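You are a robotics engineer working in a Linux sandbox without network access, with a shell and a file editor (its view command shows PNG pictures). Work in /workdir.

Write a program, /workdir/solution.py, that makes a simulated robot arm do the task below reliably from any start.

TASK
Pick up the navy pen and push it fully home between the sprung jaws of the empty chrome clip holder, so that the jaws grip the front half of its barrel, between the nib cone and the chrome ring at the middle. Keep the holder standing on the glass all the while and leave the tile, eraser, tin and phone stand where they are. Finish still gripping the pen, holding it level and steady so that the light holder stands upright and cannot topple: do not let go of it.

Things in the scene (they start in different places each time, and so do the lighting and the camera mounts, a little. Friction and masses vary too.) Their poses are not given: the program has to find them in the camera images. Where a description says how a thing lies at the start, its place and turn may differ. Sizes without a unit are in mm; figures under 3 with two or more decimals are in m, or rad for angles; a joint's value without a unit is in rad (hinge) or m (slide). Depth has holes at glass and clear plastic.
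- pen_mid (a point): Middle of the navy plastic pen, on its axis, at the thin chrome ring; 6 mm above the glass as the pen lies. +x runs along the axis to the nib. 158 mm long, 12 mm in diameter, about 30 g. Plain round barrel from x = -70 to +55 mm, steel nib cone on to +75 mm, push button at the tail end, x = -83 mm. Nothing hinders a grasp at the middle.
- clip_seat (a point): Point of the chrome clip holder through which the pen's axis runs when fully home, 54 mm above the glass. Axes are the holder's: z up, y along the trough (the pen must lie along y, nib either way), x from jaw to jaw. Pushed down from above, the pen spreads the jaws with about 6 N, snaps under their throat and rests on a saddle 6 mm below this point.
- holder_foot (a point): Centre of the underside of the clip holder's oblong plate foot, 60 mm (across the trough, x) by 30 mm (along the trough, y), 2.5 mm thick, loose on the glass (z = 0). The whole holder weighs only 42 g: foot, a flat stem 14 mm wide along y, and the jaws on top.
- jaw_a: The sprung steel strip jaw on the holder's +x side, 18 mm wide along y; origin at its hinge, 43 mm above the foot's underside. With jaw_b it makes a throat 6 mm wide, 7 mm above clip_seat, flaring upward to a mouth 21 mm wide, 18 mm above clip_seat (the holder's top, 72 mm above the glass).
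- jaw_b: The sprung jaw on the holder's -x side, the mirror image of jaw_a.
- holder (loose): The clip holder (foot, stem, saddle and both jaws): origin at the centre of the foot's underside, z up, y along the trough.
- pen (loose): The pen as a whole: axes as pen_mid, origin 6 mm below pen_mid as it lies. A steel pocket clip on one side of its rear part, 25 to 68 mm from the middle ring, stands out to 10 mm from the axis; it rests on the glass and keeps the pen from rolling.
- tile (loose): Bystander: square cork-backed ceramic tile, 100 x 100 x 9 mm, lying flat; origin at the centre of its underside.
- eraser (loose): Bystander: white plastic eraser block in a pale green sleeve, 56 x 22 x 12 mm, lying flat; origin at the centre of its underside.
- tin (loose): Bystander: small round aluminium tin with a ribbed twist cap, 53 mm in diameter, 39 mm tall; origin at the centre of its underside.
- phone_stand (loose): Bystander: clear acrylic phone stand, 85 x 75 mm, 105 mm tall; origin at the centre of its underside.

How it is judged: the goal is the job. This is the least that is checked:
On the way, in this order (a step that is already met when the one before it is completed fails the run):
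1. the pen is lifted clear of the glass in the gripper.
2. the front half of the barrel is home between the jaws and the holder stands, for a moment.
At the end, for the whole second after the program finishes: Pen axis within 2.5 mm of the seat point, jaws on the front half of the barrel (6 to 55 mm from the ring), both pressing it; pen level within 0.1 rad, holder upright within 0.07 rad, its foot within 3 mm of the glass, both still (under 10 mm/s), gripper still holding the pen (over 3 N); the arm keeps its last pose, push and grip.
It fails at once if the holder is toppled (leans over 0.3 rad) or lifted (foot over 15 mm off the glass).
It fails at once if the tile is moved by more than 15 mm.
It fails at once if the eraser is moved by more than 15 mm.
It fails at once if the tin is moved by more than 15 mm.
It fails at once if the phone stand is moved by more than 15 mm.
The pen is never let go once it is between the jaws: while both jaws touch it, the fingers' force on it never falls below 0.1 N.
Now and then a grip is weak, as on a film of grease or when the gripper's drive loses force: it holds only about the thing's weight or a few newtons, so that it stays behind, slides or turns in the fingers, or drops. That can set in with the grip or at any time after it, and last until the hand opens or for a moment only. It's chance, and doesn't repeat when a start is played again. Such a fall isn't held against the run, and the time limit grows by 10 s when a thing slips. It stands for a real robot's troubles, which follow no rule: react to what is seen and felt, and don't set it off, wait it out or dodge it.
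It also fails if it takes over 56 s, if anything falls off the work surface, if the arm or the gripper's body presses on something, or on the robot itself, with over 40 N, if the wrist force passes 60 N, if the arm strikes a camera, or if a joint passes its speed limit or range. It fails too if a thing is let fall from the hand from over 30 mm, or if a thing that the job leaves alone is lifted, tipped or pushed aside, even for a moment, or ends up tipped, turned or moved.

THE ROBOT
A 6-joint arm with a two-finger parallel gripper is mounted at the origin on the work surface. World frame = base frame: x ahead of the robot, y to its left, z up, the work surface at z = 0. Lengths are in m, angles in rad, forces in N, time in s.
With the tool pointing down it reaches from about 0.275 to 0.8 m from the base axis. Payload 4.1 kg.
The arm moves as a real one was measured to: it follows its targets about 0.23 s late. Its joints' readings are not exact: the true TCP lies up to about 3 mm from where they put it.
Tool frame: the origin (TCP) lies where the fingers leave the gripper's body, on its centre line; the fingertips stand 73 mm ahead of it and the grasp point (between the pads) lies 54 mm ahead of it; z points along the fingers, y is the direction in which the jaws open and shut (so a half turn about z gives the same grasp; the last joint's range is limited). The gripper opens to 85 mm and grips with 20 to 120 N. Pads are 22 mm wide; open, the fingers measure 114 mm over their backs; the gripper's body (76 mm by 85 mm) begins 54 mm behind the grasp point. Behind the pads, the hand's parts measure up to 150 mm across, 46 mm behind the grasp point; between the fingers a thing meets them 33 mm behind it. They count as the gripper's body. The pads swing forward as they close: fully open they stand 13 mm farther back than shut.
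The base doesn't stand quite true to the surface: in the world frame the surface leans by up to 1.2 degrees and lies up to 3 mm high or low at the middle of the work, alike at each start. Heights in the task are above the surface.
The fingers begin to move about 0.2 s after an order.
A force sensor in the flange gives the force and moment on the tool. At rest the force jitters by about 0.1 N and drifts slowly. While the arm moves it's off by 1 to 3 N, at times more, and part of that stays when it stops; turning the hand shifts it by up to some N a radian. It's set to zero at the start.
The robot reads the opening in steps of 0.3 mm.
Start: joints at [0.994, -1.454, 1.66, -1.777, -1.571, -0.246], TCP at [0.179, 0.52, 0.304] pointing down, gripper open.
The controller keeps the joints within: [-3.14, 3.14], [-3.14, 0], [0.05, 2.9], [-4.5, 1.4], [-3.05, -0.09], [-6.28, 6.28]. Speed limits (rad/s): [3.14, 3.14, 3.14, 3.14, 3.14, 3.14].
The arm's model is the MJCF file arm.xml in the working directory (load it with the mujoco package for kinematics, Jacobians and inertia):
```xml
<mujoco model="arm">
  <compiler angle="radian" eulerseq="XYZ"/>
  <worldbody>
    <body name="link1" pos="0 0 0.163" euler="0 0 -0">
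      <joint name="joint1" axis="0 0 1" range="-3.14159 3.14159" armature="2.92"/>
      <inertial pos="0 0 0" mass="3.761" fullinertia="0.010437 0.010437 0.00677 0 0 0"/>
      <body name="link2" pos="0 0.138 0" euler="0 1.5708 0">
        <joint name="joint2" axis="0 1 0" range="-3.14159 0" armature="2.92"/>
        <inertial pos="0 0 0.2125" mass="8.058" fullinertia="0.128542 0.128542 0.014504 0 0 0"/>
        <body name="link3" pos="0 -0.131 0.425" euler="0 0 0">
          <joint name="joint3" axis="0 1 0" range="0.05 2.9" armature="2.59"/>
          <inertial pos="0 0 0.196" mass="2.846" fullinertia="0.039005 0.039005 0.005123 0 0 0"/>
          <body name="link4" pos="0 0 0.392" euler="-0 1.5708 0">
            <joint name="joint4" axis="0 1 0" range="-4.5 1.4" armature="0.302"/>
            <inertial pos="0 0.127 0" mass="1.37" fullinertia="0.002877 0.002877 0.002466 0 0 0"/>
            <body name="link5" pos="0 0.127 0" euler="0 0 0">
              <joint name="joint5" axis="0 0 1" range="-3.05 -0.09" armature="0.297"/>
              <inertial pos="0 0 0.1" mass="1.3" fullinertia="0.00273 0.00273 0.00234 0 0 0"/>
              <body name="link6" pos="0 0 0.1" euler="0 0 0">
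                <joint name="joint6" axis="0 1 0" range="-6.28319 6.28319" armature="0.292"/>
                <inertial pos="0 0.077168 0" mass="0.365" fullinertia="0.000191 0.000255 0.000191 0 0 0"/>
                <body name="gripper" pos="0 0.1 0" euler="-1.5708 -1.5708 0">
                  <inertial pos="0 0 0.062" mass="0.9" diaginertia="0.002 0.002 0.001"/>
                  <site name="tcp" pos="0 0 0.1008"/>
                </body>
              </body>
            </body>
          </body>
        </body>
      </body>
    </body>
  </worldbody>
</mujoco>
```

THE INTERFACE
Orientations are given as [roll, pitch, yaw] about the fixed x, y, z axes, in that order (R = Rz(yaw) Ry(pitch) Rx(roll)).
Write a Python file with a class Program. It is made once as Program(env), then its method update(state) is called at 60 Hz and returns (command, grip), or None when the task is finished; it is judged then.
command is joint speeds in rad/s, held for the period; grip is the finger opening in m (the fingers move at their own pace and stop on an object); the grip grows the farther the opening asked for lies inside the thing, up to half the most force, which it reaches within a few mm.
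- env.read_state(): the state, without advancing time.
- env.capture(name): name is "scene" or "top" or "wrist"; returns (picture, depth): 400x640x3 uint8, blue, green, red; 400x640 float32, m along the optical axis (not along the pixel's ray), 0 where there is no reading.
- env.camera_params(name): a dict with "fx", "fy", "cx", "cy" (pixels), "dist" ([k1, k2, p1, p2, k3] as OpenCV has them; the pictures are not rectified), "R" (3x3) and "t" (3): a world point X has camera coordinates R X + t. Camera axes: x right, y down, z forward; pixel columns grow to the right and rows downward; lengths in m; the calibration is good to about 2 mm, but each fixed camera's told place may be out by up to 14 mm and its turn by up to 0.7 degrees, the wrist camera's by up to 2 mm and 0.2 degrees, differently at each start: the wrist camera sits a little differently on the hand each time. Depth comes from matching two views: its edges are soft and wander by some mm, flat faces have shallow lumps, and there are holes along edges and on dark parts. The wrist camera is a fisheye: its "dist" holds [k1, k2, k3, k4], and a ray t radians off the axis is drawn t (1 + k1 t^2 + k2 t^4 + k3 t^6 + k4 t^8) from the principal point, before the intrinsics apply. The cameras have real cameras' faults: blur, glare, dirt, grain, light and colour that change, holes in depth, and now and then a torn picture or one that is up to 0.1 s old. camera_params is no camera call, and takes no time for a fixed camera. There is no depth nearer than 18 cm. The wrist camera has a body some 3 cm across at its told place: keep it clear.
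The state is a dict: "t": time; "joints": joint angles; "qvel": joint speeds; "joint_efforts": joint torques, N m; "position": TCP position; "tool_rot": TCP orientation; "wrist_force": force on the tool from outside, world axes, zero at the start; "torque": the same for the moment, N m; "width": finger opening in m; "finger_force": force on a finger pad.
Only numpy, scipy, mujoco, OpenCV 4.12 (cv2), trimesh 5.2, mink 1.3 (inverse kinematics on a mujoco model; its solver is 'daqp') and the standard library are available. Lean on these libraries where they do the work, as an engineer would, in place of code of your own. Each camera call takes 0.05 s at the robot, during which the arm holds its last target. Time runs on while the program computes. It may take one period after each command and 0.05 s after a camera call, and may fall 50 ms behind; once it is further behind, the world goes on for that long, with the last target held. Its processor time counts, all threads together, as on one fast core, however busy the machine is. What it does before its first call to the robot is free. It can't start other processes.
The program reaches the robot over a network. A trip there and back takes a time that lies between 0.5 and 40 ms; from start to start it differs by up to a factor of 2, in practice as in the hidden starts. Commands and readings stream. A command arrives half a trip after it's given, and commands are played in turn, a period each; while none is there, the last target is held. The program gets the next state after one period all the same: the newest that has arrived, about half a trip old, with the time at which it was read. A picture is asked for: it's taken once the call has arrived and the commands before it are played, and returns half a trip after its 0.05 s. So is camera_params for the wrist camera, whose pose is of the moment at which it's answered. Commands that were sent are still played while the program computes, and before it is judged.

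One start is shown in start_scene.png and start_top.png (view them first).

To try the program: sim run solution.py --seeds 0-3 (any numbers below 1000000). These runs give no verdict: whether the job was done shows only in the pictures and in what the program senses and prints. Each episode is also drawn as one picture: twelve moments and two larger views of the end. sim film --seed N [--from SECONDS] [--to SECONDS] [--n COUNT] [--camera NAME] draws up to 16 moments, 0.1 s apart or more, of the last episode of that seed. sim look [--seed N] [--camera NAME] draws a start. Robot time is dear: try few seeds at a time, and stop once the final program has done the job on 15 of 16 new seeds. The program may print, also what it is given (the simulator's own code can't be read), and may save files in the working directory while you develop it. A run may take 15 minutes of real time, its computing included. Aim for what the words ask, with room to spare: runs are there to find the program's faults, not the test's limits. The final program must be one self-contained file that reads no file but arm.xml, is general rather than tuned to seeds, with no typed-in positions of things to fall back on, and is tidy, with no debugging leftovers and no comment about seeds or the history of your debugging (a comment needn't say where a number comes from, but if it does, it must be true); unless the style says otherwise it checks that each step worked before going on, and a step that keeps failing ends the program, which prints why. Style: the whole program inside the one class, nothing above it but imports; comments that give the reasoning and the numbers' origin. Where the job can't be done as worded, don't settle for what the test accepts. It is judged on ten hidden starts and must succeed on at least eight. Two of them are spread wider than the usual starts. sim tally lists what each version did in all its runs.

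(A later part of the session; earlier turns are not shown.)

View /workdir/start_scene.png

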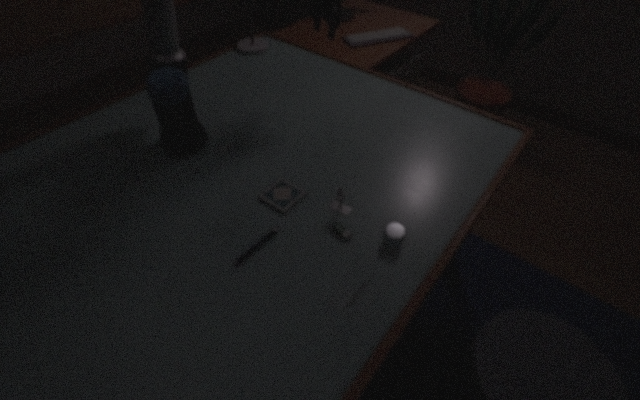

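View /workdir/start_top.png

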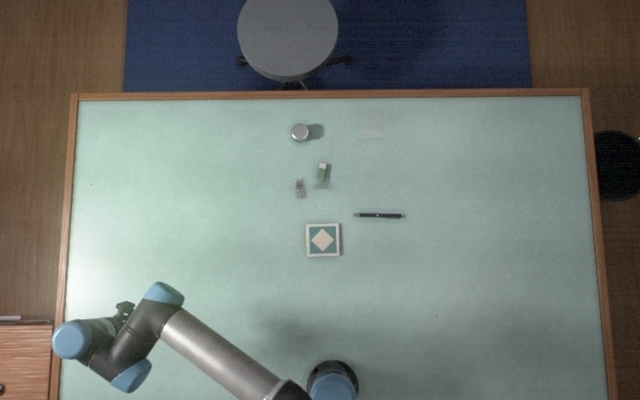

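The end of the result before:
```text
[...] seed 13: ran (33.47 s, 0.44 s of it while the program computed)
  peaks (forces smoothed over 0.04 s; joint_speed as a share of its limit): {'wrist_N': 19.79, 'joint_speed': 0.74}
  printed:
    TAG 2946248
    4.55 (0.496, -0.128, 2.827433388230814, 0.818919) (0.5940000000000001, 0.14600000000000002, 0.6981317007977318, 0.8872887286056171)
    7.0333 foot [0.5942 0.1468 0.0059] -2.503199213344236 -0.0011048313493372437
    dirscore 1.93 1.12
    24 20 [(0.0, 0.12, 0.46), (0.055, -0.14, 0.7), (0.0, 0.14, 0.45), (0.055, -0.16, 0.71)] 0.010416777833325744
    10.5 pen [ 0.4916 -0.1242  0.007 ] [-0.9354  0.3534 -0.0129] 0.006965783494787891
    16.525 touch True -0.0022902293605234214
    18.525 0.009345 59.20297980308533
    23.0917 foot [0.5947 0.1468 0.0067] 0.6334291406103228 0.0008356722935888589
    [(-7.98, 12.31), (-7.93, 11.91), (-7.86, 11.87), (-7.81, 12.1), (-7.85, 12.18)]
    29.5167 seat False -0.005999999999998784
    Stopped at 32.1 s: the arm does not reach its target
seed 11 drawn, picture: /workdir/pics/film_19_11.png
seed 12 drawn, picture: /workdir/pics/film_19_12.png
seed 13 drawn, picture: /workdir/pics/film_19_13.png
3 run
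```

```bash
cd /workdir; cat > pl.py <<'E'
import pickle,sys,numpy as np,cv2
from scipy.spatial.transform import Rotation as Rot
def load(t): return pickle.load(open(f'data/r{t}.pkl','rb'))
if __name__=='__main__':
    V,S=load(sys.argv[1]); a,b,k=float(sys.argv[2]),float(sys.argv[3]),int(sys.argv[4])
    np.set_printoptions(precision=2,suppress=True,linewidth=200)
    for st,tcp,o in S[::k]:
        if a<=st['t']<=b:
            R=Rot.from_euler('xyz',st['tool_rot']).as_matrix()
            print(f"{st['t']:.2f} cmd {tcp[2]*1000:.2f} z {st['position'][2]*1000:.2f} F",R.T@st['wrist_force'],'T',R.T@st['torque']*10,f"w {st['width']*1000:.1f} ff {st['finger_force']:.1f}")
E
python pl.py 16204449 12.3 16.5 4; echo; python pl.py 16204449 21.5 30 6; echo; python pl.py 2946248 24.3 33 6
```

View /workdir/pics/film_19_13.png

```text
12.33 cmd 84.59 z 85.17 F [-3.04 -1.36 -0.59] T [-0.32  0.4  -0.27] w 32.0 ff 0.0
12.40 cmd 84.19 z 85.12 F [-3.09 -1.41 -0.58] T [-0.19  0.44 -0.2 ] w 32.0 ff 0.0
12.47 cmd 83.79 z 84.99 F [-3.02 -1.46 -0.52] T [-0.3   0.37 -0.25] w 32.0 ff 0.0
12.53 cmd 83.39 z 84.73 F [-3.53 -1.14 -0.72] T [-0.27  0.35 -0.38] w 32.0 ff 0.0
12.60 cmd 82.99 z 84.40 F [-3.23 -1.23 -0.56] T [-0.22  0.37 -0.24] w 32.0 ff 0.0
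12.67 cmd 82.59 z 84.06 F [-3.36 -1.11  0.22] T [-0.25  0.35 -0.16] w 32.0 ff 0.0
12.73 cmd 82.19 z 83.69 F [-3.15 -1.28 -0.17] T [-0.29  0.32 -0.22] w 32.0 ff 0.0
12.80 cmd 81.79 z 83.31 F [-3.11 -1.21 -0.05] T [-0.27  0.3  -0.25] w 32.0 ff 0.0
12.87 cmd 81.39 z 82.91 F [-3.21 -1.41 -0.32] T [-0.28  0.41 -0.22] w 32.0 ff 0.0
12.93 cmd 80.99 z 82.54 F [-3.63 -1.32 -0.34] T [-0.26  0.41 -0.23] w 32.0 ff 0.0
13.00 cmd 80.59 z 82.13 F [-3.54 -1.22 -0.25] T [-0.29  0.36 -0.26] w 32.0 ff 0.0
13.07 cmd 80.19 z 81.73 F [-3.68 -1.42 -0.28] T [-0.27  0.29 -0.27] w 32.0 ff 0.0
13.13 cmd 79.79 z 81.33 F [-3.72 -1.48 -0.43] T [-0.19  0.44 -0.31] w 32.0 ff 0.0
13.20 cmd 79.39 z 80.93 F [-3.6  -1.51 -0.26] T [-0.31  0.35 -0.26] w 32.0 ff 0.0
13.27 cmd 78.99 z 80.53 F [-3.5  -1.22 -0.42] T [-0.29  0.4  -0.24] w 32.0 ff 0.0
13.33 cmd 78.59 z 80.13 F [-3.52 -1.5  -0.21] T [-0.19  0.31 -0.17] w 32.0 ff 0.0
13.40 cmd 78.19 z 79.73 F [-3.51 -1.53 -0.09] T [-0.31  0.34 -0.23] w 32.0 ff 0.0
13.47 cmd 77.79 z 79.31 F [-3.78 -1.48 -0.3 ] T [-0.24  0.34 -0.28] w 32.0 ff 0.0
13.53 cmd 77.39 z 78.96 F [-3.46 -1.25 -0.37] T [-0.26  0.34 -0.29] w 32.0 ff 0.0
13.60 cmd 76.99 z 78.52 F [-3.81 -1.05 -0.31] T [-0.33  0.4  -0.26] w 32.0 ff 0.0
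13.67 cmd 76.59 z 78.15 F [-3.49 -1.17 -0.3 ] T [-0.29  0.35 -0.24] w 32.0 ff 0.0
13.73 cmd 76.19 z 77.74 F [-3.24 -1.3  -0.3 ] T [-0.41  0.37 -0.27] w 32.0 ff 0.0
13.80 cmd 75.79 z 77.34 F [-3.64 -1.31 -0.17] T [-0.27  0.34 -0.33] w 32.0 ff 0.0
13.87 cmd 75.39 z 76.95 F [-3.64 -1.19 -0.22] T [-0.34  0.34 -0.23] w 32.0 ff 0.0
13.93 cmd 74.99 z 76.54 F [-3.82 -1.39 -0.37] T [-0.28  0.37 -0.28] w 32.0 ff 0.0
14.00 cmd 76.14 z 76.14 F [-4.4  -0.66 -4.99] T [-1.67 -2.63 -0.47] w 32.0 ff 2.5
14.07 cmd 76.14 z 76.02 F [ -8.69   5.14 -16.93] T [-15.92 -13.88  -0.78] w 32.0 ff 8.2
14.13 cmd 76.14 z 76.04 F [ -7.7    4.18 -13.74] T [-14.18 -11.76  -0.8 ] w 32.0 ff 6.7
14.20 cmd 76.14 z 76.11 F [-6.02  2.33 -8.77] T [-8.75 -7.18 -0.77] w 32.0 ff 4.1
14.27 cmd 76.14 z 76.14 F [-5.39  1.05 -5.9 ] T [-6.16 -4.72 -0.64] w 32.0 ff 2.8
14.33 cmd 76.14 z 76.17 F [-4.66  0.44 -4.27] T [-4.46 -3.21 -0.62] w 32.0 ff 2.0
14.40 cmd 76.15 z 76.17 F [-4.45  0.12 -3.32] T [-3.36 -2.28 -0.42] w 32.0 ff 1.5
14.47 cmd 76.56 z 76.17 F [-4.48 -0.07 -2.95] T [-2.79 -1.77 -0.45] w 32.0 ff 1.2
14.53 cmd 77.51 z 76.19 F [-3.86 -0.52 -2.32] T [-2.25 -1.17 -0.38] w 32.0 ff 0.9
14.60 cmd 78.10 z 76.28 F [-3.46 -1.39 -0.21] T [-0.32  0.38 -0.3 ] w 32.0 ff 0.0
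14.67 cmd 78.14 z 76.57 F [-3.45 -1.36 -0.48] T [-0.21  0.39 -0.31] w 32.0 ff 0.0
14.73 cmd 78.14 z 77.07 F [-3.44 -1.34 -0.32] T [-0.28  0.37 -0.25] w 32.0 ff 0.0
14.80 cmd 78.14 z 77.48 F [-3.52 -1.41 -0.54] T [-0.34  0.41 -0.26] w 32.0 ff 0.0
14.87 cmd 78.14 z 77.74 F [-3.67 -1.65 -0.32] T [-0.2   0.35 -0.3 ] w 32.0 ff 0.0
14.93 cmd 78.14 z 77.92 F [-3.54 -1.56 -0.67] T [-0.28  0.33 -0.25] w 32.0 ff 0.0
15.00 cmd 78.14 z 78.00 F [-3.59 -1.39 -0.32] T [-0.29  0.31 -0.3 ] w 32.0 ff 0.0
15.07 cmd 78.14 z 78.05 F [-3.48 -1.55 -0.4 ] T [-0.31  0.35 -0.21] w 32.0 ff 0.0
15.13 cmd 78.14 z 78.10 F [-3.43 -1.4  -0.49] T [-0.3   0.41 -0.26] w 32.0 ff 0.0
15.20 cmd 78.14 z 78.11 F [-3.43 -1.31 -0.48] T [-0.32  0.36 -0.25] w 32.0 ff 0.0
15.27 cmd 78.14 z 78.12 F [-3.71 -1.57 -0.36] T [-0.31  0.38 -0.28] w 24.8 ff 0.0
15.33 cmd 78.14 z 78.11 F [-3.37 -1.48 -0.41] T [-0.31  0.41 -0.31] w 15.0 ff 0.0
15.40 cmd 78.14 z 78.30 F [-3.61 -1.22 -2.9 ] T [-0.59 -0.63 -0.29] w 9.3 ff 59.2
15.47 cmd 78.14 z 78.31 F [-3.53 -1.4  -2.84] T [ 0.1   0.15 -0.32] w 9.3 ff 59.2
15.53 cmd 78.14 z 78.32 F [-3.55 -1.54 -2.91] T [ 0.02  0.15 -0.28] w 9.3 ff 59.2
15.60 cmd 78.14 z 78.30 F [-3.68 -1.51 -2.79] T [ 0.14  0.13 -0.33] w 9.3 ff 59.2
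15.67 cmd 78.14 z 78.30 F [-3.58 -1.43 -2.94] T [ 0.16  0.14 -0.22] w 9.3 ff 59.2
15.73 cmd 78.14 z 78.31 F [-3.62 -1.43 -3.12] T [ 0.09  0.14 -0.3 ] w 9.3 ff 59.2
15.80 cmd 78.14 z 78.29 F [-3.67 -1.7  -2.89] T [ 0.13  0.17 -0.25] w 9.3 ff 59.2
15.87 cmd 78.14 z 78.30 F [-3.57 -1.63 -2.79] T [ 0.04  0.13 -0.22] w 9.3 ff 59.2
15.93 cmd 78.14 z 78.30 F [-3.6  -1.73 -2.66] T [ 0.12  0.16 -0.24] w 9.3 ff 59.2
16.25 cmd 78.43 z 78.29 F [-3.55 -1.61 -2.64] T [ 0.15  0.16 -0.28] w 9.3 ff 59.2
16.32 cmd 84.40 z 78.32 F [-3.72 -1.57 -2.75] T [ 0.14  0.22 -0.23] w 9.3 ff 59.2
16.38 cmd 101.05 z 78.37 F [-3.39 -1.43  0.45] T [-0.37  0.39 -0.17] w 9.3 ff 58.9
16.45 cmd 126.49 z 79.81 F [-3.87 -1.56  1.73] T [-0.26  0.43 -0.26] w 9.3 ff 58.9

21.77 cmd 142.10 z 142.31 F [-4.03 -0.84  0.09] T [-0.21  0.59 -0.27] w 9.3 ff 59.0
21.87 cmd 141.60 z 142.30 F [-3.9  -0.91 -0.09] T [-0.21  0.59 -0.18] w 9.3 ff 59.0
21.97 cmd 141.10 z 142.10 F [-4.09 -0.92 -0.11] T [-0.13  0.61 -0.2 ] w 9.3 ff 59.0
22.07 cmd 140.60 z 141.77 F [-3.84 -0.95 -0.01] T [-0.16  0.56 -0.22] w 9.3 ff 59.0
22.17 cmd 140.10 z 141.31 F [-3.95 -0.84 -0.13] T [-0.18  0.59 -0.19] w 9.3 ff 59.0
22.27 cmd 139.60 z 140.85 F [-4.12 -0.93  0.26] T [-0.21  0.48 -0.18] w 9.3 ff 59.0
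22.37 cmd 139.10 z 140.33 F [-3.78 -0.82  0.07] T [-0.19  0.51 -0.22] w 9.3 ff 59.0
22.47 cmd 138.60 z 139.86 F [-3.98 -1.18  0.02] T [-0.09  0.45 -0.21] w 9.3 ff 59.0
22.57 cmd 138.10 z 139.36 F [-4.   -0.95  0.09] T [-0.06  0.46 -0.26] w 9.3 ff 59.0
22.67 cmd 137.60 z 138.86 F [-3.91 -0.78 -0.04] T [-0.17  0.55 -0.2 ] w 9.3 ff 59.0
22.77 cmd 137.10 z 138.35 F [-3.65 -0.96 -0.06] T [-0.07  0.53 -0.18] w 9.3 ff 59.0
22.87 cmd 136.60 z 137.88 F [-3.88 -1.16 -0.26] T [-0.18  0.55 -0.21] w 9.3 ff 59.0
22.97 cmd 136.10 z 137.37 F [-3.93 -1.11 -0.21] T [-0.19  0.49 -0.24] w 9.3 ff 59.0
23.07 cmd 135.60 z 136.86 F [-3.77 -0.55 -0.2 ] T [-0.24  0.56 -0.25] w 9.3 ff 59.0
23.17 cmd 135.10 z 136.37 F [-3.63 -0.63 -0.13] T [-0.16  0.54 -0.13] w 9.3 ff 59.0
23.27 cmd 134.60 z 135.87 F [-3.46 -0.75  0.07] T [-0.18  0.49 -0.17] w 9.3 ff 59.0
23.37 cmd 134.10 z 135.33 F [-3.98 -0.85 -0.  ] T [-0.14  0.49 -0.18] w 9.3 ff 59.0
23.47 cmd 133.60 z 134.86 F [-3.83 -1.03  0.09] T [-0.23  0.6  -0.13] w 9.3 ff 59.0
23.57 cmd 133.10 z 134.36 F [-3.86 -0.87  0.01] T [-0.12  0.53 -0.22] w 9.3 ff 59.0
23.67 cmd 132.60 z 133.95 F [-4.27 -0.8  -1.73] T [-0.3   0.71 -0.32] w 9.3 ff 59.2
23.77 cmd 132.10 z 133.54 F [-4.39 -0.58 -2.16] T [-0.2   0.94 -0.15] w 9.3 ff 59.2
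23.87 cmd 131.60 z 133.04 F [-4.04 -0.66 -2.1 ] T [-0.32  1.04 -0.17] w 9.3 ff 59.3
23.97 cmd 131.10 z 132.60 F [-3.88 -0.76 -2.31] T [-0.28  1.05 -0.23] w 9.3 ff 59.3
24.07 cmd 130.60 z 132.09 F [-4.04 -0.92 -2.72] T [-0.33  1.17 -0.23] w 9.3 ff 59.4
24.17 cmd 130.10 z 131.65 F [-4.05 -0.61 -3.03] T [-0.35  1.36 -0.27] w 9.3 ff 59.4
24.27 cmd 129.60 z 131.16 F [-4.01 -0.72 -2.8 ] T [-0.32  1.47 -0.19] w 9.3 ff 59.4
24.37 cmd 129.10 z 130.62 F [-4.46 -0.67 -2.78] T [-0.32  1.44 -0.22] w 9.3 ff 59.3
24.47 cmd 128.60 z 130.13 F [-4.46 -0.42 -2.57] T [-0.34  1.28 -0.14] w 9.3 ff 59.3
24.57 cmd 128.10 z 129.59 F [-4.   -0.76 -2.22] T [-0.36  1.28 -0.14] w 9.3 ff 59.2
24.67 cmd 127.60 z 129.07 F [-4.   -0.11 -1.82] T [-0.28  1.21 -0.15] w 9.3 ff 59.2
24.77 cmd 127.10 z 128.54 F [-3.94 -0.28 -1.67] T [-0.26  1.13 -0.16] w 9.3 ff 59.2
24.87 cmd 126.60 z 127.99 F [-3.57 -0.27 -1.  ] T [-0.2   1.01 -0.2 ] w 9.3 ff 59.1
24.97 cmd 126.10 z 127.47 F [-3.61 -0.59 -0.7 ] T [-0.12  0.98 -0.11] w 9.3 ff 59.1
25.07 cmd 125.60 z 126.92 F [-3.73 -1.03 -0.08] T [-0.15  0.73 -0.2 ] w 9.3 ff 59.0
25.17 cmd 125.10 z 126.39 F [-3.53 -0.73  0.02] T [-0.11  0.54 -0.21] w 9.3 ff 59.0
25.27 cmd 124.60 z 125.85 F [-3.19 -0.47  0.25] T [-0.13  0.46 -0.15] w 9.3 ff 58.9
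25.37 cmd 124.10 z 125.32 F [-3.68 -0.34  0.71] T [-0.18  0.33 -0.22] w 9.3 ff 58.9
25.47 cmd 123.60 z 124.80 F [-3.84 -0.39  0.45] T [-0.25  0.34 -0.12] w 9.3 ff 58.9
25.57 cmd 123.10 z 124.34 F [-3.74 -0.39  0.4 ] T [-0.19  0.35 -0.13] w 9.3 ff 58.9
25.67 cmd 122.60 z 123.83 F [-3.94 -0.66  0.05] T [-0.18  0.49 -0.21] w 9.3 ff 58.9
25.77 cmd 122.10 z 123.33 F [-4.01 -0.87  0.08] T [-0.24  0.45 -0.25] w 9.3 ff 58.9
25.87 cmd 121.60 z 122.81 F [-3.63 -0.8   0.03] T [-0.11  0.41 -0.15] w 9.3 ff 58.9
25.97 cmd 121.10 z 122.33 F [-3.81 -0.9   0.01] T [-0.11  0.36 -0.24] w 9.3 ff 58.9
26.07 cmd 120.60 z 121.83 F [-3.83 -0.55  0.06] T [-0.15  0.45 -0.24] w 9.3 ff 58.9
26.17 cmd 120.10 z 121.31 F [-4.05 -0.61 -0.21] T [-0.15  0.46 -0.15] w 9.3 ff 58.9
26.27 cmd 119.60 z 120.81 F [-3.67 -0.42  0.27] T [-0.16  0.41 -0.18] w 9.3 ff 58.9
26.37 cmd 119.10 z 120.41 F [-4.06 -0.22 -1.95] T [-0.3   0.26 -0.13] w 9.3 ff 59.2
26.47 cmd 118.60 z 120.13 F [-4.56 -0.27 -4.6 ] T [-0.62 -0.23 -0.11] w 9.3 ff 59.5
26.57 cmd 118.10 z 119.85 F [-4.79 -0.11 -6.79] T [-0.97 -0.65 -0.17] w 9.3 ff 59.8
26.67 cmd 117.60 z 119.55 F [-5.07  0.01 -9.54] T [-1.4  -1.11 -0.08] w 9.3 ff 60.1
26.77 cmd 117.10 z 119.30 F [ -5.72  -0.45 -11.96] T [-1.84 -1.54 -0.11] w 9.3 ff 60.5
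26.87 cmd 119.19 z 119.03 F [ -5.88   0.11 -14.59] T [-2.27 -1.88  0.06] w 9.3 ff 60.8
26.97 cmd 119.19 z 119.22 F [ -4.98  -0.28 -11.41] T [-1.34  0.35 -0.06] w 9.3 ff 60.4
27.07 cmd 119.19 z 119.53 F [-3.31 -0.94 -7.99] T [ 0.36  3.81 -0.29] w 9.3 ff 60.0
27.17 cmd 119.19 z 119.69 F [-3.18 -1.06 -6.89] T [ 0.99  4.46 -0.25] w 9.3 ff 59.9
27.27 cmd 119.19 z 119.75 F [-2.93 -1.03 -6.52] T [ 0.66  4.22 -0.2 ] w 9.3 ff 59.8
27.37 cmd 119.19 z 119.79 F [-2.9  -1.13 -6.23] T [ 0.63  4.14 -0.31] w 9.3 ff 59.8
27.72 cmd 119.30 z 119.81 F [-3.05 -1.02 -6.12] T [ 0.45  4.05 -0.25] w 9.3 ff 59.8
27.82 cmd 119.63 z 119.82 F [-2.85 -1.03 -5.9 ] T [ 0.47  4.07 -0.19] w 9.3 ff 59.8
27.92 cmd 119.69 z 119.89 F [-2.99 -0.86 -5.35] T [ 0.31  3.69 -0.25] w 9.3 ff 59.7
28.02 cmd 119.69 z 119.99 F [-3.44 -0.75 -4.68] T [ 0.01  3.13 -0.17] w 9.3 ff 59.6
28.12 cmd 119.69 z 120.02 F [-3.48 -0.7  -4.27] T [ 0.07  2.96 -0.28] w 9.3 ff 59.5
28.22 cmd 119.69 z 120.07 F [-3.31 -0.94 -4.3 ] T [ 0.01  2.73 -0.22] w 9.3 ff 59.5
28.32 cmd 119.69 z 120.04 F [-3.46 -0.62 -4.19] T [-0.13  2.63 -0.2 ] w 9.3 ff 59.5
28.42 cmd 119.69 z 120.07 F [-3.51 -0.75 -4.13] T [ 0.02  2.46 -0.14] w 9.3 ff 59.5
28.52 cmd 119.69 z 120.06 F [-3.48 -0.87 -4.1 ] T [-0.14  2.53 -0.18] w 9.3 ff 59.5
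28.62 cmd 119.69 z 120.05 F [-3.83 -0.77 -4.09] T [-0.17  2.46 -0.27] w 9.3 ff 59.5
28.72 cmd 119.69 z 120.08 F [-3.83 -0.74 -4.17] T [ 0.01  2.49 -0.2 ] w 9.3 ff 59.5

24.33 cmd 149.20 z 149.35 F [-2.74 -0.98  0.48] T [ 0.28 -0.19  0.28] w 9.3 ff 59.0
24.43 cmd 148.70 z 149.36 F [-2.93 -0.95  0.47] T [ 0.3  -0.16  0.25] w 9.3 ff 59.0
24.53 cmd 148.20 z 149.19 F [-3.01 -0.84  0.54] T [ 0.32 -0.28  0.24] w 9.3 ff 59.0
24.63 cmd 147.70 z 148.86 F [-3.14 -0.78  0.59] T [ 0.25 -0.07  0.19] w 9.3 ff 59.0
24.73 cmd 147.21 z 148.43 F [-2.81 -0.94  0.35] T [ 0.15 -0.25  0.2 ] w 9.3 ff 59.0
24.83 cmd 146.71 z 147.95 F [-2.79 -0.83  0.36] T [ 0.23 -0.14  0.22] w 9.3 ff 59.0
24.93 cmd 146.21 z 147.47 F [-2.65 -0.98  0.48] T [ 0.22 -0.14  0.21] w 9.3 ff 59.0
25.03 cmd 145.71 z 146.97 F [-2.53 -0.74  0.46] T [ 0.21 -0.23  0.25] w 9.3 ff 59.0
25.13 cmd 145.21 z 146.46 F [-2.91 -0.5   0.14] T [ 0.24 -0.13  0.16] w 9.3 ff 59.0
25.23 cmd 144.71 z 145.98 F [-2.92 -1.14  0.26] T [ 0.2  -0.21  0.19] w 9.3 ff 59.0
25.33 cmd 144.21 z 145.50 F [-2.64 -0.52  0.06] T [ 0.32 -0.29  0.09] w 9.3 ff 59.0
25.43 cmd 143.71 z 144.99 F [-3.27 -0.76  0.03] T [ 0.29 -0.22  0.27] w 9.3 ff 59.0
25.53 cmd 143.21 z 144.50 F [-3.32 -0.93  0.06] T [ 0.22 -0.34  0.19] w 9.3 ff 59.0
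25.63 cmd 142.71 z 144.01 F [-3.31 -0.67 -0.09] T [ 0.32 -0.29  0.1 ] w 9.3 ff 59.0
25.73 cmd 142.21 z 143.44 F [-3.21 -0.27  0.03] T [ 0.18 -0.31  0.2 ] w 9.3 ff 59.0
25.83 cmd 141.71 z 142.98 F [-2.83 -0.71 -0.19] T [ 0.27 -0.34  0.24] w 9.3 ff 59.0
25.93 cmd 141.21 z 142.47 F [-2.92 -0.59 -0.02] T [ 0.24 -0.33  0.15] w 9.3 ff 59.0
26.03 cmd 140.71 z 141.98 F [-2.87 -0.48  0.23] T [ 0.17 -0.24  0.1 ] w 9.3 ff 59.0
26.13 cmd 140.21 z 141.47 F [-2.82 -0.55  0.57] T [ 0.25 -0.15  0.13] w 9.3 ff 59.0
26.23 cmd 139.71 z 140.98 F [-2.88 -0.39  0.43] T [ 0.32 -0.28  0.18] w 9.3 ff 59.0
26.33 cmd 139.21 z 140.48 F [-2.84 -0.38 -0.03] T [ 0.04 -0.22  0.18] w 9.3 ff 59.0
26.43 cmd 138.71 z 140.00 F [-2.56 -0.85 -1.31] T [0.55 0.18 0.15] w 9.3 ff 59.1
26.53 cmd 138.21 z 139.63 F [-2.88 -0.4  -1.76] T [0.35 0.1  0.1 ] w 9.3 ff 59.2
26.63 cmd 137.71 z 139.16 F [-2.87 -0.83 -2.02] T [0.45 0.13 0.22] w 9.3 ff 59.2
26.73 cmd 137.21 z 138.68 F [-2.92 -0.94 -2.37] T [0.51 0.26 0.26] w 9.3 ff 59.2
26.83 cmd 136.71 z 138.21 F [-2.54 -0.95 -2.72] T [0.44 0.49 0.26] w 9.3 ff 59.3
26.93 cmd 136.21 z 137.75 F [-2.84 -0.83 -2.95] T [0.44 0.46 0.15] w 9.3 ff 59.3
27.03 cmd 135.71 z 137.29 F [-2.43 -0.69 -2.97] T [0.42 0.4  0.15] w 9.3 ff 59.3
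27.13 cmd 135.21 z 136.72 F [-2.64 -0.53 -3.15] T [0.45 0.33 0.06] w 9.3 ff 59.3
27.23 cmd 134.71 z 136.21 F [-3.03 -0.63 -2.36] T [0.39 0.28 0.15] w 9.3 ff 59.2
27.33 cmd 134.21 z 135.69 F [-3.04 -0.56 -2.34] T [0.4  0.15 0.08] w 9.3 ff 59.2
27.43 cmd 133.71 z 135.17 F [-3.08 -0.57 -2.01] T [0.37 0.11 0.19] w 9.3 ff 59.2
27.53 cmd 133.21 z 134.66 F [-2.89 -0.64 -1.46] T [0.33 0.02 0.06] w 9.3 ff 59.1
27.63 cmd 132.71 z 134.10 F [-2.97 -0.58 -1.23] T [ 0.32 -0.01  0.18] w 9.3 ff 59.1
27.73 cmd 132.21 z 133.60 F [-2.82 -0.57 -1.32] T [ 0.32 -0.16  0.08] w 9.3 ff 59.1
27.83 cmd 131.71 z 133.07 F [-3.14 -0.43 -0.64] T [ 0.15 -0.2   0.19] w 9.3 ff 59.0
27.93 cmd 131.21 z 132.53 F [-2.86 -0.78 -0.34] T [ 0.28 -0.17  0.09] w 9.3 ff 59.0
28.03 cmd 130.71 z 131.97 F [-2.96 -0.47  0.18] T [ 0.18 -0.32  0.1 ] w 9.3 ff 58.9
28.13 cmd 130.21 z 131.45 F [-2.84 -0.73  0.48] T [ 0.21 -0.5   0.22] w 9.3 ff 58.9
28.23 cmd 129.71 z 130.95 F [-3.12 -0.94  0.45] T [ 0.27 -0.49  0.21] w 9.3 ff 58.9
28.33 cmd 129.21 z 130.44 F [-3.23 -0.75  0.48] T [ 0.26 -0.46  0.18] w 9.3 ff 58.9
28.43 cmd 128.71 z 129.93 F [-2.93 -1.16  0.45] T [ 0.18 -0.43  0.28] w 9.3 ff 58.9
28.53 cmd 128.21 z 129.44 F [-2.61 -0.98  0.24] T [ 0.22 -0.42  0.26] w 9.3 ff 58.9
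28.63 cmd 127.71 z 128.96 F [-2.89 -0.75  0.17] T [ 0.26 -0.5   0.32] w 9.3 ff 58.9
28.73 cmd 127.21 z 128.43 F [-3.33 -1.08  0.46] T [ 0.28 -0.51  0.24] w 9.3 ff 58.9
28.83 cmd 126.71 z 127.95 F [-3.09 -0.77  0.56] T [ 0.2  -0.42  0.26] w 9.3 ff 58.9
28.93 cmd 126.21 z 127.45 F [-3.53 -0.61  0.28] T [ 0.34 -0.4   0.25] w 9.3 ff 58.9
29.03 cmd 125.71 z 126.95 F [-3.45 -0.71  0.29] T [ 0.23 -0.34  0.14] w 9.3 ff 58.9
29.13 cmd 125.21 z 126.45 F [-3.25 -0.83 -0.58] T [0.4  0.01 0.22] w 9.3 ff 59.0
29.23 cmd 124.71 z 126.18 F [-2.83 -0.87 -3.47] T [1.04 1.02 0.11] w 9.3 ff 59.4
29.33 cmd 124.21 z 125.92 F [-2.79 -1.54 -6.01] T [2.31 2.08 0.18] w 9.3 ff 59.7
29.43 cmd 123.71 z 125.66 F [-2.5  -1.72 -9.07] T [ 3.3   3.14 -0.04] w 9.3 ff 60.0
29.53 cmd 123.38 z 125.45 F [ -2.51  -2.23 -11.91] T [ 4.27  4.18 -0.14] w 9.3 ff 60.3
29.63 cmd 123.38 z 125.19 F [ -2.48  -2.44 -14.97] T [ 5.15  5.1  -0.31] w 9.3 ff 60.6
29.73 cmd 123.38 z 125.08 F [ -2.21  -2.56 -16.73] T [ 5.71  5.69 -0.21] w 9.3 ff 60.8
29.83 cmd 123.38 z 125.02 F [ -2.12  -2.58 -17.19] T [ 5.71  5.93 -0.2 ] w 9.3 ff 60.9
29.93 cmd 123.38 z 124.97 F [ -2.22  -2.65 -17.77] T [ 5.82  5.93 -0.26] w 9.3 ff 60.9
30.03 cmd 123.38 z 124.95 F [ -2.15  -2.62 -17.99] T [ 5.91  5.93 -0.26] w 9.3 ff 60.9
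30.38 cmd 123.39 z 124.95 F [ -2.29  -2.53 -17.75] T [ 5.89  6.11 -0.3 ] w 9.3 ff 60.9
30.48 cmd 123.66 z 124.97 F [ -2.17  -2.68 -17.92] T [ 5.89  6.09 -0.32] w 9.3 ff 60.9
30.57 cmd 123.88 z 124.98 F [ -2.42  -2.63 -17.48] T [ 5.5   5.82 -0.27] w 9.3 ff 60.9
30.68 cmd 123.88 z 125.08 F [ -2.39  -2.23 -15.9 ] T [ 4.28  4.9  -0.12] w 9.3 ff 60.7
30.77 cmd 123.88 z 125.17 F [ -2.65  -1.68 -15.27] T [3.41 4.28 0.09] w 9.3 ff 60.6
30.88 cmd 123.88 z 125.19 F [ -2.58  -1.44 -14.61] T [2.95 4.07 0.04] w 9.3 ff 60.6
30.98 cmd 123.88 z 125.19 F [ -2.83  -1.4  -14.45] T [2.71 3.74 0.02] w 9.3 ff 60.6
31.07 cmd 123.88 z 125.20 F [ -3.08  -1.53 -14.6 ] T [ 2.49  3.6  -0.04] w 9.3 ff 60.6
31.18 cmd 123.88 z 125.24 F [ -2.84  -1.67 -14.64] T [ 2.62  3.65 -0.02] w 9.3 ff 60.6
31.27 cmd 123.88 z 125.24 F [ -2.64  -1.4  -14.68] T [2.66 3.72 0.1 ] w 9.3 ff 60.6
31.38 cmd 123.88 z 125.22 F [ -2.76  -1.33 -14.28] T [2.6  3.71 0.03] w 9.3 ff 60.6
31.48 cmd 123.88 z 125.23 F [ -3.02  -1.36 -14.48] T [ 2.52  3.52 -0.04] w 9.3 ff 60.6
31.57 cmd 123.88 z 125.25 F [ -3.    -1.72 -14.37] T [ 2.37  3.55 -0.13] w 9.3 ff 60.6
31.68 cmd 123.88 z 125.22 F [ -2.9   -1.27 -14.57] T [2.52 3.69 0.02] w 9.3 ff 60.6
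31.77 cmd 123.88 z 125.23 F [ -2.91  -1.56 -14.46] T [2.64 3.74 0.02] w 9.3 ff 60.6
31.88 cmd 123.88 z 125.23 F [ -2.86  -1.38 -14.52] T [2.58 3.61 0.05] w 9.3 ff 60.6
31.98 cmd 123.88 z 125.21 F [ -2.86  -1.27 -14.7 ] T [ 2.45  3.6  -0.06] w 9.3 ff 60.6
32.08 cmd 123.88 z 125.21 F [ -2.94  -1.45 -14.35] T [2.56 3.7  0.02] w 9.3 ff 60.6
```

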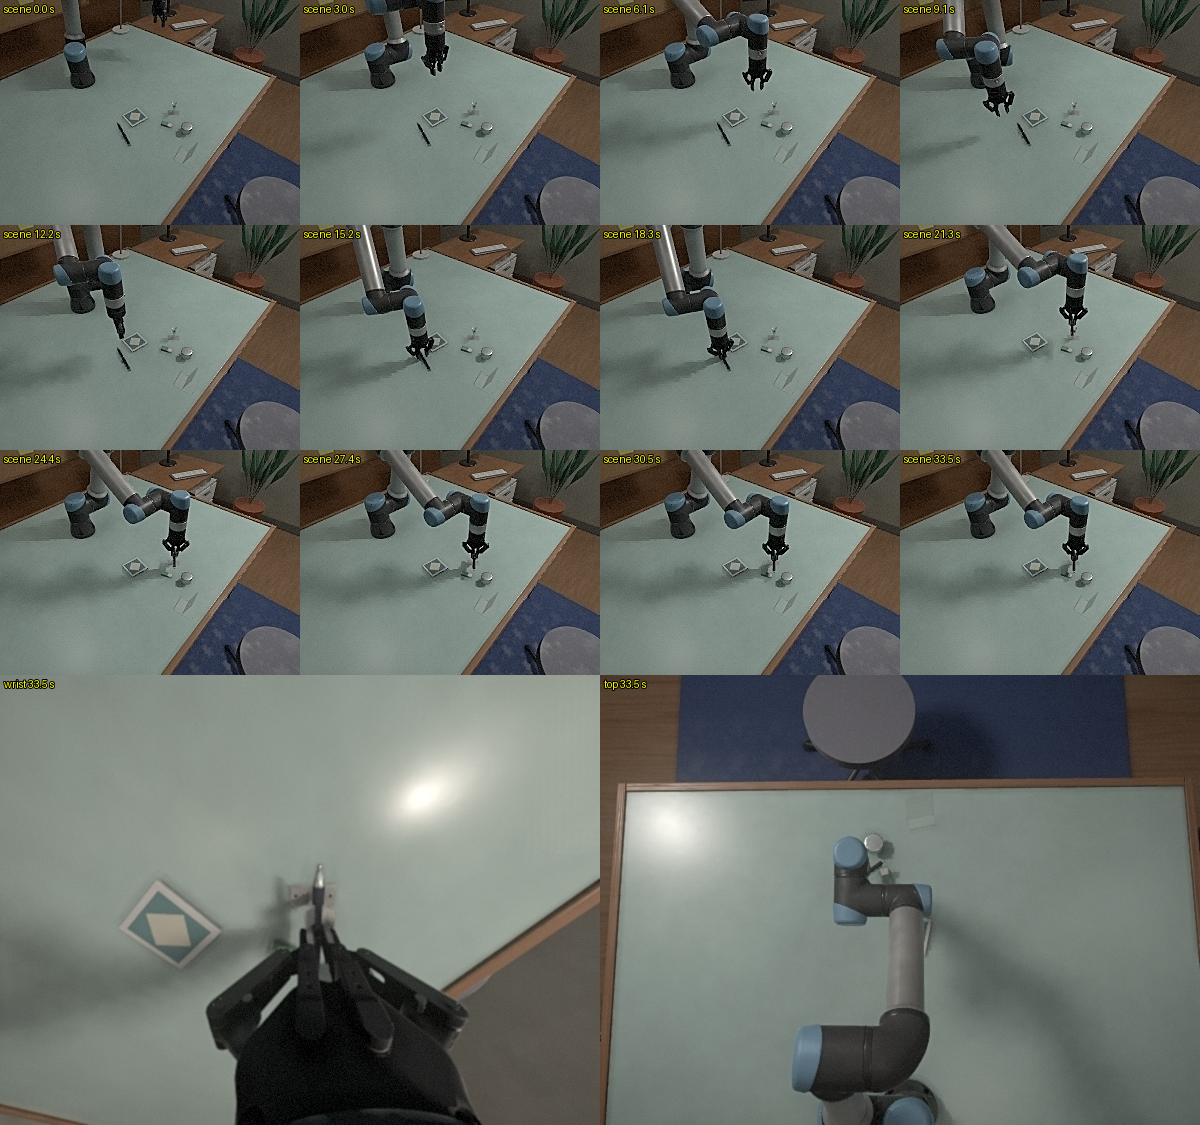

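```bash
cd /workdir; cat > pv.py <<'E'
from pl import *
rows=[]
for t in sys.argv[2:]:
    V,S=load(t); idx=eval(sys.argv[1]); print(t,[round(v['st']['t'],1) for v in V])
    r=[]
    for i in idx:
        im=V[i]['picture'][120:290,295:395].astype('f4'); im=np.clip(im*220/np.percentile(im,90),0,255).astype('u1')
        r.append(cv2.resize(im,None,fx=3,fy=3,interpolation=cv2.INTER_CUBIC))
    rows.append(np.hstack(r))
cv2.imwrite('m.png',np.vstack(rows))
E
python pv.py '[7,8,9,10,11,12]' 16204449 16762806 2946248
```

View /workdir/m.png

```text
16204449 [1.6, 3.1, 4.5, 6.9, 8.7, 10.1, 12.0, 16.0, 17.4, 19.2, 20.4, 21.5, 27.4]
16762806 [1.6, 3.1, 4.5, 7.0, 9.0, 10.4, 12.3, 16.3, 17.7, 19.8, 21.1, 22.1, 28.1]
2946248 [1.6, 3.1, 4.5, 7.0, 9.1, 10.5, 14.5, 18.5, 20.0, 21.9, 23.1, 24.1, 30.1]
```

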